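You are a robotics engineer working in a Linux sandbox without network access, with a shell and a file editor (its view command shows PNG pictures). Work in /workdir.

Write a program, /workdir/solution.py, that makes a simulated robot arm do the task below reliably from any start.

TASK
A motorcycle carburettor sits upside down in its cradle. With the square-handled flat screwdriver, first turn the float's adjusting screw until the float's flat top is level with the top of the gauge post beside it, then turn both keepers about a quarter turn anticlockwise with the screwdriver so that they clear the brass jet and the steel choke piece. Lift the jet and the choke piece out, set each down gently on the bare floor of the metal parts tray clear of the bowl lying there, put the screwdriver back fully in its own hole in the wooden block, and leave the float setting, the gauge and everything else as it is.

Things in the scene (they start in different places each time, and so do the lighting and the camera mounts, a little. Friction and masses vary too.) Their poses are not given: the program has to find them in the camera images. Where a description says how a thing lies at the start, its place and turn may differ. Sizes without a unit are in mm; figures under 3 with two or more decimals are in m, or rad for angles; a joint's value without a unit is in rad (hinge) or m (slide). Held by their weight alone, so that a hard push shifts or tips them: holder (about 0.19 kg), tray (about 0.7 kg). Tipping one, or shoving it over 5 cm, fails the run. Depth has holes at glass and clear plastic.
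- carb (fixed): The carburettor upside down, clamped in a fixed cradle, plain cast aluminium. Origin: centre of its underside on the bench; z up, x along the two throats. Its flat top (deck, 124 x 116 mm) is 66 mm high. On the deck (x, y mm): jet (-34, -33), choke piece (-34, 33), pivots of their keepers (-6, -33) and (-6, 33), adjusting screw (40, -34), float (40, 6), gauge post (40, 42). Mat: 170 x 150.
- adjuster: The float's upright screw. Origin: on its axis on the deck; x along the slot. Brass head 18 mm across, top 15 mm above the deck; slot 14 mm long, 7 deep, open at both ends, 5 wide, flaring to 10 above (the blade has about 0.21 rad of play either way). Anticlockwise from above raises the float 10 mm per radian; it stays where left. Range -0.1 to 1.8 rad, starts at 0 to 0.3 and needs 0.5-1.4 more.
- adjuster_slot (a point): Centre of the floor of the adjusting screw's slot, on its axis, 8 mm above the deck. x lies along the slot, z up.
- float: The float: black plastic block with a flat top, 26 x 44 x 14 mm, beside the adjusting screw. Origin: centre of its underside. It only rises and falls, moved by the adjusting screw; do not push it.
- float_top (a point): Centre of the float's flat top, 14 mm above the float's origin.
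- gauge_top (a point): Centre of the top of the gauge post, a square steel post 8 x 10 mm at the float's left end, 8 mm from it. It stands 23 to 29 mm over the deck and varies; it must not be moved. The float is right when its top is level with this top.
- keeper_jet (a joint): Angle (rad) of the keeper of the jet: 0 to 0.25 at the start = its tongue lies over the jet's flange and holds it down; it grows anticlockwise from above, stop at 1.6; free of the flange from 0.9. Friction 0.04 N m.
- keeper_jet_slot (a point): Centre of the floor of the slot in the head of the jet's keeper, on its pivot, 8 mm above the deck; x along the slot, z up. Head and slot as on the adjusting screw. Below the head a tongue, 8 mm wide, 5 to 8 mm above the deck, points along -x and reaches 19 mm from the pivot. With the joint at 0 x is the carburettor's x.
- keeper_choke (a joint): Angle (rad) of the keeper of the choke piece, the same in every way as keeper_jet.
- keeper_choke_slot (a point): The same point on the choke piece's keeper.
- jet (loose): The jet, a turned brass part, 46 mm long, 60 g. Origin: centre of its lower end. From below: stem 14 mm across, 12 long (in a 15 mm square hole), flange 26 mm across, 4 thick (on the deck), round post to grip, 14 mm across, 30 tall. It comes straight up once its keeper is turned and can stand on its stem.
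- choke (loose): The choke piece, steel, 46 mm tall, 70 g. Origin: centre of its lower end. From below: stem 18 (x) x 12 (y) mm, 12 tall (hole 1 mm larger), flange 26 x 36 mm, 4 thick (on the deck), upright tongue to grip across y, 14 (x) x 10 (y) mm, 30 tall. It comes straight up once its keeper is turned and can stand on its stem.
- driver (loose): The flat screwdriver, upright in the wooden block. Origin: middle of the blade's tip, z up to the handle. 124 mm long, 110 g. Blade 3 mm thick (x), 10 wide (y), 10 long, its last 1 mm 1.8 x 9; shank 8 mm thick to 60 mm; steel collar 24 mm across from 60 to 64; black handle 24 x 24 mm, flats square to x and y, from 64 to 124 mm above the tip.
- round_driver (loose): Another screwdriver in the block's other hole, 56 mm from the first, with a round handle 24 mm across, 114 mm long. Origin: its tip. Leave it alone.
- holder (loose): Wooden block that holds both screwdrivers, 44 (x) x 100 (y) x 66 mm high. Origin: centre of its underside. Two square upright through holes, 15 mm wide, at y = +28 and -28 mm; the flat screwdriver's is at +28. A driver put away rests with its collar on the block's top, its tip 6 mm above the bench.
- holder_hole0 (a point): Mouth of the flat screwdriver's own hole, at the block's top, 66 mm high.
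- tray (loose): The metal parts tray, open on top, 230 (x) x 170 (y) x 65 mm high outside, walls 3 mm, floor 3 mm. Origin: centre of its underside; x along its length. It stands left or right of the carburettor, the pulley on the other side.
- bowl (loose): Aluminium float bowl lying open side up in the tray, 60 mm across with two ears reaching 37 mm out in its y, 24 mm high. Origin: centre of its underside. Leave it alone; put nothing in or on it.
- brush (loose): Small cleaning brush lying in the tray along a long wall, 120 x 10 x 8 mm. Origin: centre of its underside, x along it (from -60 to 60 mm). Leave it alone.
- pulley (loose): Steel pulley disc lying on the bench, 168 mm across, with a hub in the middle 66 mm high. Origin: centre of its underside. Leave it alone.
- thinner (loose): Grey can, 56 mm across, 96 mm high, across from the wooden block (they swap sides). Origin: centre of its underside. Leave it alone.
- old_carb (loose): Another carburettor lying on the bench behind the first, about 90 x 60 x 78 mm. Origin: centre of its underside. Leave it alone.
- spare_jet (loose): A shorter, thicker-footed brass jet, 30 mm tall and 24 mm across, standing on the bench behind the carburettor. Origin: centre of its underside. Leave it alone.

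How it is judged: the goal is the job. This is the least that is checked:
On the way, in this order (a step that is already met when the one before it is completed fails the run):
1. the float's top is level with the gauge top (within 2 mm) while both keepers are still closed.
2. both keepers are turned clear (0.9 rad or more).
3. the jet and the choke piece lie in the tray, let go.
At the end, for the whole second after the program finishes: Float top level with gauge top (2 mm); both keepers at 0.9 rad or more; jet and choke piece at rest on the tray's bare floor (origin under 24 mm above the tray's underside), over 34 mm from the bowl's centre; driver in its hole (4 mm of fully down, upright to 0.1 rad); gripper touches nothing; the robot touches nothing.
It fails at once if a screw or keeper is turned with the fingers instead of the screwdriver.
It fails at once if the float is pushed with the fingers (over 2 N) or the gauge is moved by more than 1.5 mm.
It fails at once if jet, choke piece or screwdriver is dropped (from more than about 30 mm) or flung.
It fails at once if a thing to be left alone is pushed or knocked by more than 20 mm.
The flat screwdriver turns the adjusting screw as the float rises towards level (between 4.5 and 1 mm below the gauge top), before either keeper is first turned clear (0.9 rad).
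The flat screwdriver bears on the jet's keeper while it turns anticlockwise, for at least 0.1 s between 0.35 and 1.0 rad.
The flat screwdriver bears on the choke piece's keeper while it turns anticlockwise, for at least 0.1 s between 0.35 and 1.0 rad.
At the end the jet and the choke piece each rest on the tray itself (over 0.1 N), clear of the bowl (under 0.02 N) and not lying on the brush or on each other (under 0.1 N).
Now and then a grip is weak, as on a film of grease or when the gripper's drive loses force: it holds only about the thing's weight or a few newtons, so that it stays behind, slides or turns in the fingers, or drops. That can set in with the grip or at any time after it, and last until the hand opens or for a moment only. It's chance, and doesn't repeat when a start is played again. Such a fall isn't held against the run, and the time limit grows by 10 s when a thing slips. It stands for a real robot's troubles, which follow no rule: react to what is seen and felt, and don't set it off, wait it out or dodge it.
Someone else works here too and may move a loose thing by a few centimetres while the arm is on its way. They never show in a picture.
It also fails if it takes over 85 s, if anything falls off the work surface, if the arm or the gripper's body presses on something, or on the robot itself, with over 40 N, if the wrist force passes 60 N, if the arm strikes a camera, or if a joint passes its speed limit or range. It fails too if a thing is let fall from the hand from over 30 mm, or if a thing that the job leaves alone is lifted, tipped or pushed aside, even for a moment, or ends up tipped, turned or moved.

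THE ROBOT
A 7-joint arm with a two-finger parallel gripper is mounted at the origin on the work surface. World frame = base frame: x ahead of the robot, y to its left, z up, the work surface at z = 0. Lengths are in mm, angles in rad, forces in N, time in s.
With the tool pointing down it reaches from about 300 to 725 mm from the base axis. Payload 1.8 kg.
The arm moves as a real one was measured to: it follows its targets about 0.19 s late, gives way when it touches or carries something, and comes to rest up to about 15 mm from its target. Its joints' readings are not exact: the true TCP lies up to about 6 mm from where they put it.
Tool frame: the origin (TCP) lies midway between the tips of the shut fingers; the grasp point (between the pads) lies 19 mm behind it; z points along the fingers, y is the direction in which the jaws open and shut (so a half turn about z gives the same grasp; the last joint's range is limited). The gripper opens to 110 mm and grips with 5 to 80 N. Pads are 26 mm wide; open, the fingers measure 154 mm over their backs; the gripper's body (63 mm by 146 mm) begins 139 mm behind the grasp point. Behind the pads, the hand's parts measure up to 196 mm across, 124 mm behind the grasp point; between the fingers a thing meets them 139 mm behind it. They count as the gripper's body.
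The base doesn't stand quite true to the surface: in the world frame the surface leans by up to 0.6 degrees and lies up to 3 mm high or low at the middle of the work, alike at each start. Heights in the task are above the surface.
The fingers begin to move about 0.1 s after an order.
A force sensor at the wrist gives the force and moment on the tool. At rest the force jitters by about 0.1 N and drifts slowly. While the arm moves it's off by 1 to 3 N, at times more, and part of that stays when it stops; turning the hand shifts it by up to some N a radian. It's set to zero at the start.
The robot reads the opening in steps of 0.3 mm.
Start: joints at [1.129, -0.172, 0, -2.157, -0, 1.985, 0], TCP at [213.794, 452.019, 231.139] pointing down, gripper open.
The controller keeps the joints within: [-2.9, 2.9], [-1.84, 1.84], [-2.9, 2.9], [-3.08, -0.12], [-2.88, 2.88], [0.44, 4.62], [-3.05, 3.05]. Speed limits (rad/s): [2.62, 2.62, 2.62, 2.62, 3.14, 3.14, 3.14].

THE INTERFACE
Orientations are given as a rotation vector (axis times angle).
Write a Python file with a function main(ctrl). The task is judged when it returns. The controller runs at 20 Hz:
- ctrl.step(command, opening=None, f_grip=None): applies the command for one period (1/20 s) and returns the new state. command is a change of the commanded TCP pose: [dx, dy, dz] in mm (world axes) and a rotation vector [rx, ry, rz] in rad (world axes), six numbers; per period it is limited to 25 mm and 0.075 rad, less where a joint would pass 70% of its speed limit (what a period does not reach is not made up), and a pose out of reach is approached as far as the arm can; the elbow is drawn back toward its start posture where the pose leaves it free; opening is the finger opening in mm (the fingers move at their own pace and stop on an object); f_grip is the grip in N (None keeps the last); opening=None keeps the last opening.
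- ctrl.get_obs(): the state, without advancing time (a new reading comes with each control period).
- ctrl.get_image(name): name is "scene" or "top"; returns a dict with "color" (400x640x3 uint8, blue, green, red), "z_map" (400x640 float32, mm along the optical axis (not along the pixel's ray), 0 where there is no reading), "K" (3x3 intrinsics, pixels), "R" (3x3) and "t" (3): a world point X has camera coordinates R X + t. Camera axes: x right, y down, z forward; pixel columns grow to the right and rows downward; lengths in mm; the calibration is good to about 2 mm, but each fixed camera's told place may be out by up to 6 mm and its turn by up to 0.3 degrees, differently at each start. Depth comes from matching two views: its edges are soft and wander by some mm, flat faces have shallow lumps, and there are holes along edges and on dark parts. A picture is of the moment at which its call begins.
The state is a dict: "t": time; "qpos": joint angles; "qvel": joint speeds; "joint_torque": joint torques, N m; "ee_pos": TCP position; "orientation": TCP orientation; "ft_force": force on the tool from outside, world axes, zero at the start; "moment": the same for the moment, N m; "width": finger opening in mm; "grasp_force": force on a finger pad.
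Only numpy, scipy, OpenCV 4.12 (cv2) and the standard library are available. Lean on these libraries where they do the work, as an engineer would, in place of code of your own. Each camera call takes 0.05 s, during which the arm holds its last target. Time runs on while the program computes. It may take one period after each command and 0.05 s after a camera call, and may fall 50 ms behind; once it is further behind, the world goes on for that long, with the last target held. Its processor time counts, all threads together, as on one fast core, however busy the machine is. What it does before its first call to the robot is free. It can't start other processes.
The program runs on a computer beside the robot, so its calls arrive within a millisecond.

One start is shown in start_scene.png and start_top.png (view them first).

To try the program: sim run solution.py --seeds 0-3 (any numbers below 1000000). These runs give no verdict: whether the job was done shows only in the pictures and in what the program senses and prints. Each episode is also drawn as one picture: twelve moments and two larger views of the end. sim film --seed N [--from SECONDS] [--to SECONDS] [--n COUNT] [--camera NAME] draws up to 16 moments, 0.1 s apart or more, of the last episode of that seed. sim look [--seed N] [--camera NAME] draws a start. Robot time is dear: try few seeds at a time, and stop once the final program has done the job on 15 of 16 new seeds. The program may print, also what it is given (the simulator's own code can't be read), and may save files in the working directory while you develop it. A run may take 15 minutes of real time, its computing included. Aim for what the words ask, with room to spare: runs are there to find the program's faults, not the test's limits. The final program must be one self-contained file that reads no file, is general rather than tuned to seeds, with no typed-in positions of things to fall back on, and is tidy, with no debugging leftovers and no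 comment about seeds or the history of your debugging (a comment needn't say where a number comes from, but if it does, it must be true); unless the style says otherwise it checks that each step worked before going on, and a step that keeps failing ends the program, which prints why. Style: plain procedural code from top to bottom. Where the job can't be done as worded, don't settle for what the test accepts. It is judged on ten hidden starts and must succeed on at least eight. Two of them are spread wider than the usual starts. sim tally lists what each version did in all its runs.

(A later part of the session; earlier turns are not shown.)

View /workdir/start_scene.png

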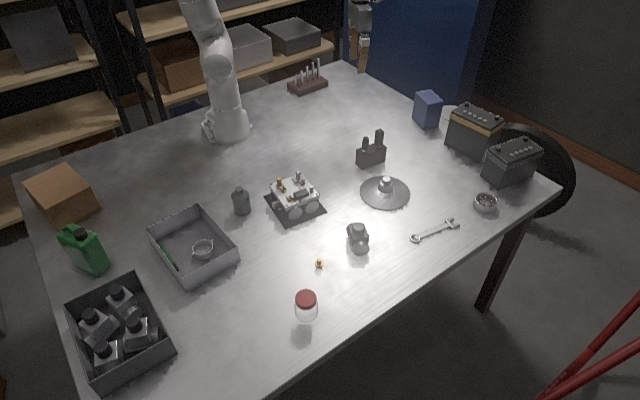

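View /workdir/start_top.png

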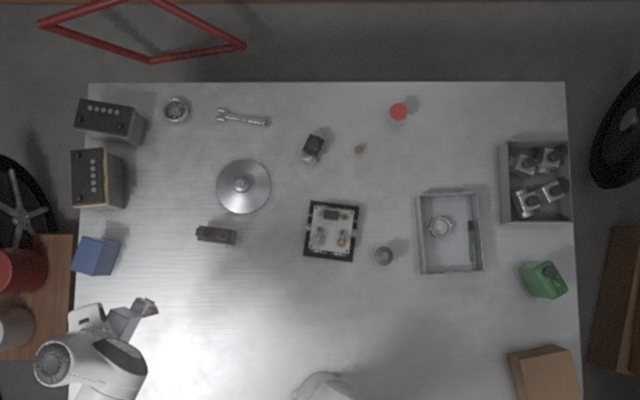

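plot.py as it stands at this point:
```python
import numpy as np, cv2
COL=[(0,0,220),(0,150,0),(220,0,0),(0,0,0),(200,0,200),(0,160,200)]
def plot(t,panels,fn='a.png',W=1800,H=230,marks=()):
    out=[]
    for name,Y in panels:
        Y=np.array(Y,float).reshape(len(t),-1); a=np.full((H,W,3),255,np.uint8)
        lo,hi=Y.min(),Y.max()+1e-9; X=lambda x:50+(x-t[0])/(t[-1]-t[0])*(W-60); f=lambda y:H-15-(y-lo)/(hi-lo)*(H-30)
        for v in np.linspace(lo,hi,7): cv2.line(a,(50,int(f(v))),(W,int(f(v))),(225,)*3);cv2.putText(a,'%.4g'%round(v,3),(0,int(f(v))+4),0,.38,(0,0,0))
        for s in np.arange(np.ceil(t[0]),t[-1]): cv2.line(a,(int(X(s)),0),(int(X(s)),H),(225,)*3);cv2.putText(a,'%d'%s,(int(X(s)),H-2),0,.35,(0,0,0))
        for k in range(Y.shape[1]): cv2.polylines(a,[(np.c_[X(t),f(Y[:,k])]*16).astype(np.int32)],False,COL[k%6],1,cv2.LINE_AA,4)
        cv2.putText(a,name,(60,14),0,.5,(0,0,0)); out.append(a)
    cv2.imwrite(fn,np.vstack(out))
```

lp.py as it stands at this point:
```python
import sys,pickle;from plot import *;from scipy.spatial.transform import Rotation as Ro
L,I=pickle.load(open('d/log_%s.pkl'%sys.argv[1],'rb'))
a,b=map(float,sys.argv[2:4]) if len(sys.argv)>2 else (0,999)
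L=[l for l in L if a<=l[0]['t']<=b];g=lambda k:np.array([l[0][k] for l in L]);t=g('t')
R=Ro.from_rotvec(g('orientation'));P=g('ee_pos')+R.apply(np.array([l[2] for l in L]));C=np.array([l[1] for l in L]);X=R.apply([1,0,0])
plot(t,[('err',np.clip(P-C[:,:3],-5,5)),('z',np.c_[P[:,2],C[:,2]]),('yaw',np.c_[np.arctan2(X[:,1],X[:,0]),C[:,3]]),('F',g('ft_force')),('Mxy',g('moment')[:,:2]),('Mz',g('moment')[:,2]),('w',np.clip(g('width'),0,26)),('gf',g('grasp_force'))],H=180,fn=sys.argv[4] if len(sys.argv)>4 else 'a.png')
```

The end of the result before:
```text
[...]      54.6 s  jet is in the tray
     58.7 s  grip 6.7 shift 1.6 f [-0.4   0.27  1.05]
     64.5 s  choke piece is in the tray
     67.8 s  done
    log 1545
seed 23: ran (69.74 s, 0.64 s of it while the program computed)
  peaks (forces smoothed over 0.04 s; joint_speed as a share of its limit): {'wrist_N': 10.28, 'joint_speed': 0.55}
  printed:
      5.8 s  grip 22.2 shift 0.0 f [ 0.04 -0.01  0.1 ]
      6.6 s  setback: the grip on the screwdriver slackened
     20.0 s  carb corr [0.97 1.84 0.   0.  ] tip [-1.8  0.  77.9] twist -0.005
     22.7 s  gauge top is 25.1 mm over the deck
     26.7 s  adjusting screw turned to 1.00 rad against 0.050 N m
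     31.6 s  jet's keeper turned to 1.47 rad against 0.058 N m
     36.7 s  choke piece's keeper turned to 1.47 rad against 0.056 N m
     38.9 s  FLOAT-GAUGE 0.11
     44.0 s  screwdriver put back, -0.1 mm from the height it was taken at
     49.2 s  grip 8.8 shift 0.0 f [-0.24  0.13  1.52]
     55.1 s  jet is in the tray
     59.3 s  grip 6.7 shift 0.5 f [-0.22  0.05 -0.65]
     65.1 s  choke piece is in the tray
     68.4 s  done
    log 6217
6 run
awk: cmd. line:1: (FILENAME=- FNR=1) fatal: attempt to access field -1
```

```bash
cd /workdir; cat > v13.py <<'E'
import pickle;from plot import *;from scipy.spatial.transform import Rotation as Ro
im=np.full((700,1800,3),255,np.uint8)
for k,n in enumerate('4888 6447 5592 2781 1545 6217'.split()):
    L,I=pickle.load(open('d/log_%s.pkl'%n,'rb'));A=[]
    for o,c,tip,_ in L:
        R=Ro.from_rotvec(o['orientation']);X=R.apply([1,0,0]);A.append([o['t'],np.arctan2(X[1],X[0]),*(o['ee_pos']+R.apply(tip)),c[3]])
    A=np.array(A);d=np.diff(A[:,1]);i=np.where((d<-.025)&(d>-.035)&(np.roll(d,-6)<-.025)&(np.roll(d,-6)>-.035)&(A[1:,4]<75)&(A[1:,0]>8))[0][0]
    B=A[i-5:i+19];y0=A[i-8,5]-.27;x=B[:,2]*np.cos(y0-1.5708)+B[:,3]*np.sin(y0-1.5708);a=B[:,1]-y0;x-=np.polyval(np.polyfit(a,x,1),a)
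    for p in zip(a*500+150+300*k,350-x*300): cv2.circle(im,tuple(np.int32(p)),3,COL[0],-1)
    cv2.line(im,(150+300*k,0),(150+300*k,700),(200,)*3)
cv2.imwrite('a.png',im)
E
python3 v13.py
cat > inj.py <<'E'

_step = _Log.step
_S = dict(t0=None)
def _inj(s, d, **k):
    t = arm.obs['t']
    if MODE == 'weak':      # long loss of drive force after the float is set, until the hand opens
        if hasattr(world, 'want') and _S.get('on', True):
            if k['opening'] > 30: _S['on'] = False
            else: k['f_grip'] = 10
        if arm.weight == 0.65 and 'p' not in _S and arm.targets[0][2] > 125 and apart(where(), world.carb) > 70:
            _S['p'] = t
        if 'p' in _S and t < _S['p'] + .3: k['opening'] = 25
    if MODE == 'miss':      # dip before the second keeper, hole misplaced, second part falls early
        if 30 < t < 30.2: k['f_grip'] = 10
        if t > 25 and 'h' not in _S: _S['h'] = 1; world.hole[1] += 7
        if arm.weight == 0.65 and 'p' not in _S and arm.targets[0][2] > 150:
            _S['p'] = t
        if 'p' in _S and t < _S['p'] + .3: k['opening'] = 25
    return _step(s, d, **k)
_Log.step = _inj
E
cat > hook2.py <<'E'

_ts = turn_screw
def turn_screw(name, angle):
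    _ts(name, angle); world.want = 0
E
for m in weak miss; do (cat solution.py hook2.py wrap.py inj.py; echo "MODE='$m'") > dev_$m.py; done; sim run dev_weak.py --seeds 24,25; sim run dev_miss.py --seeds 26,27
```

View /workdir/a.png

```text
seed 24: stopped at 105.01 s: out of time (105.01 s, 0.85 s of it while the program computed)
  peaks (forces smoothed over 0.04 s; joint_speed as a share of its limit): {'wrist_N': 10.78, 'joint_speed': 0.53}
  printed:
     20.2 s  gauge top is 23.8 mm over the deck
     24.1 s  adjusting screw turned to 0.87 rad against 0.056 N m
     26.5 s  setback: the grip on the screwdriver slackened
     32.4 s  screwdriver put back, 2.7 mm from the height it was taken at
     35.1 s  the grip is weak: gripping afresh
     42.6 s  setback: the grip on the screwdriver slackened
     57.0 s  jet's keeper turned to 1.47 rad against 0.064 N m
     62.4 s  choke piece's keeper turned to 1.47 rad against 0.059 N m
     67.2 s  screwdriver put back, -0.2 mm from the height it was taken at
     76.2 s  setback with the jet: it fell on the way
     85.5 s  the tray has moved by 19 mm
     87.5 s  the tray has moved by 57 mm
     87.5 s  setback with the jet: cannot see the tray
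     94.1 s  the tray has moved by 75 mm
    100.2 s  the grip is weak: gripping afresh
    log 3574
seed 25: stopped at 85.00 s: out of time (85.0 s, 0.58 s of it while the program computed)
  peaks (forces smoothed over 0.04 s; joint_speed as a share of its limit): {'wrist_N': 9.17, 'joint_speed': 0.52}
  printed:
     20.9 s  gauge top is 23.9 mm over the deck
     25.0 s  adjusting screw turned to 0.88 rad against 0.048 N m
     27.4 s  setback: the grip on the screwdriver slackened
     33.5 s  screwdriver put back, -0.3 mm from the height it was taken at
     51.5 s  jet's keeper turned to 1.47 rad against 0.060 N m
     56.9 s  choke piece's keeper turned to 1.47 rad against 0.061 N m
     62.5 s  screwdriver put back, -0.6 mm from the height it was taken at
     71.6 s  setback with the jet: it fell on the way
    log 5580
seed 24 drawn, picture: /workdir/pics/film_42_24.png
seed 25 drawn, picture: /workdir/pics/film_42_25.png
2 run
seed 26: stopped at 105.01 s: out of time (105.01 s, 0.72 s of it while the program computed)
  peaks (forces smoothed over 0.04 s; joint_speed as a share of its limit): {'wrist_N': 10.32, 'joint_speed': 0.53}
  printed:
      5.9 s  the grip is weak: gripping afresh
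     11.1 s  setback: the grip on the screwdriver slackened
     25.8 s  gauge top is 27.1 mm over the deck
     30.0 s  adjusting screw turned to 1.20 rad against 0.063 N m
     32.7 s  setback: the grip on the screwdriver slackened
     47.9 s  jet's keeper turned to 1.47 rad against 0.066 N m
     54.1 s  choke piece's keeper turned to 1.46 rad against 0.064 N m
     72.8 s  screwdriver put back, 3.7 mm from the height it was taken at
     81.9 s  setback with the jet: it fell on the way
     91.7 s  the grip is weak: gripping afresh
    100.1 s  jet is in the tray
    log 6046
seed 27: stopped at 95.01 s: out of time (95.01 s, 0.91 s of it while the program computed)
  peaks (forces smoothed over 0.04 s; joint_speed as a share of its limit): {'wrist_N': 10.29, 'joint_speed': 0.52}
  printed:
     13.6 s  setback: the blade did not rock on the deck's edge
     19.4 s  screwdriver put back, 2.0 mm from the height it was taken at
     25.8 s  setback: the grip on the screwdriver slackened
     31.2 s  setback: the grip on the screwdriver slackened
     46.6 s  gauge top is 24.2 mm over the deck
     51.8 s  adjusting screw turned to 0.91 rad against 0.052 N m
     56.8 s  jet's keeper turned to 1.46 rad against 0.055 N m
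     63.0 s  choke piece's keeper turned to 1.46 rad against 0.055 N m
     71.1 s  screwdriver put back, 4.6 mm from the height it was taken at
     79.5 s  setback with the jet: it fell on the way
     88.8 s  the tray has moved by 22 mm
     90.8 s  the tray has moved by 94 mm
     90.8 s  setback with the jet: cannot see the tray
    log 5255
seed 26 drawn, picture: /workdir/pics/film_44_26.png
seed 27 drawn, picture: /workdir/pics/film_44_27.png
2 run
```

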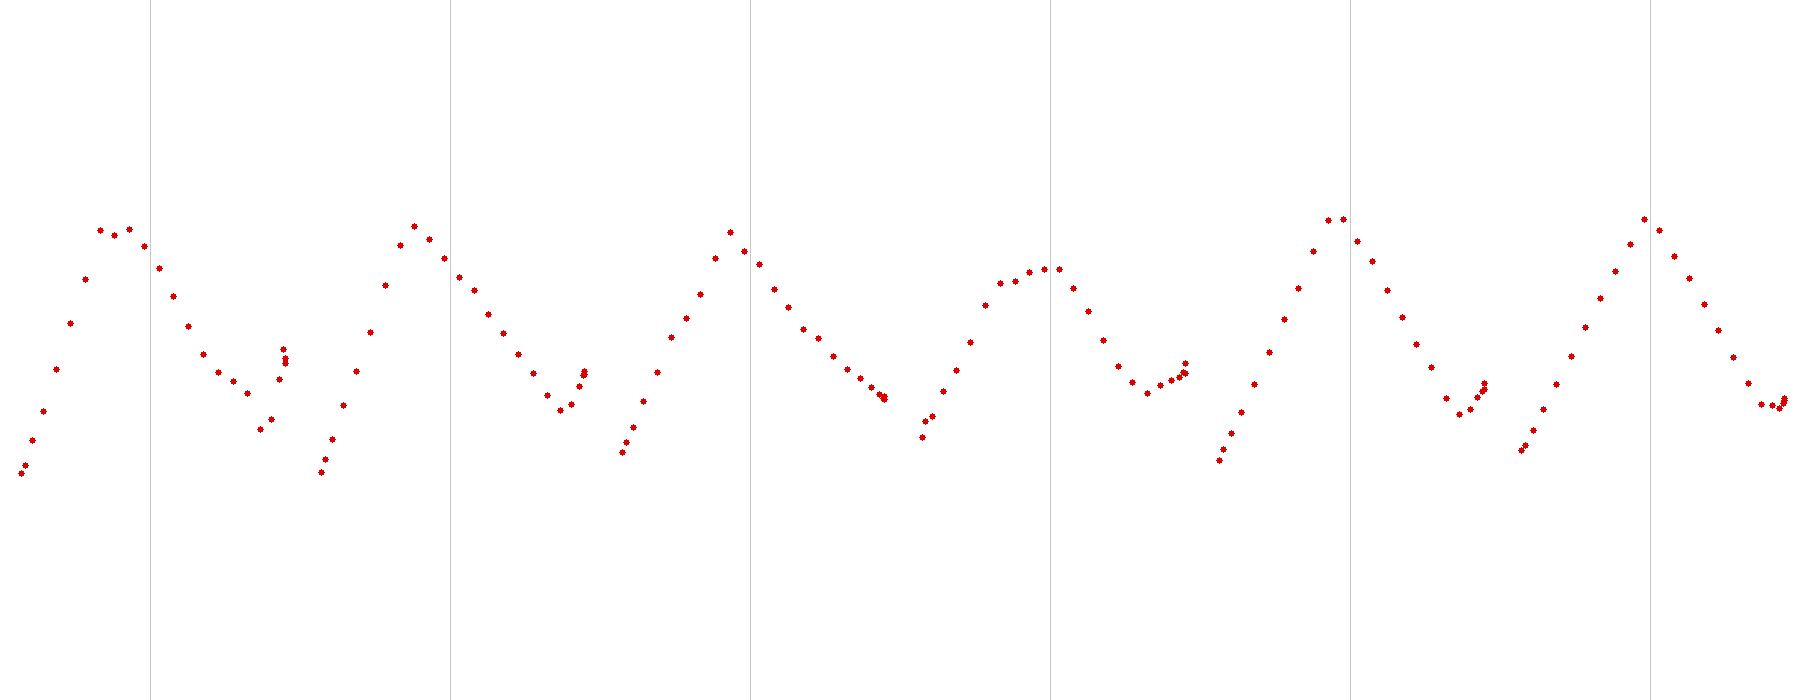

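```bash
cd /workdir; python3 lp.py 5255 3 32 a.png; python3 lp.py 6046 53 75 b.png
```

View /workdir/a.png

View /workdir/b.png

View /workdir/pics/film_42_24.png

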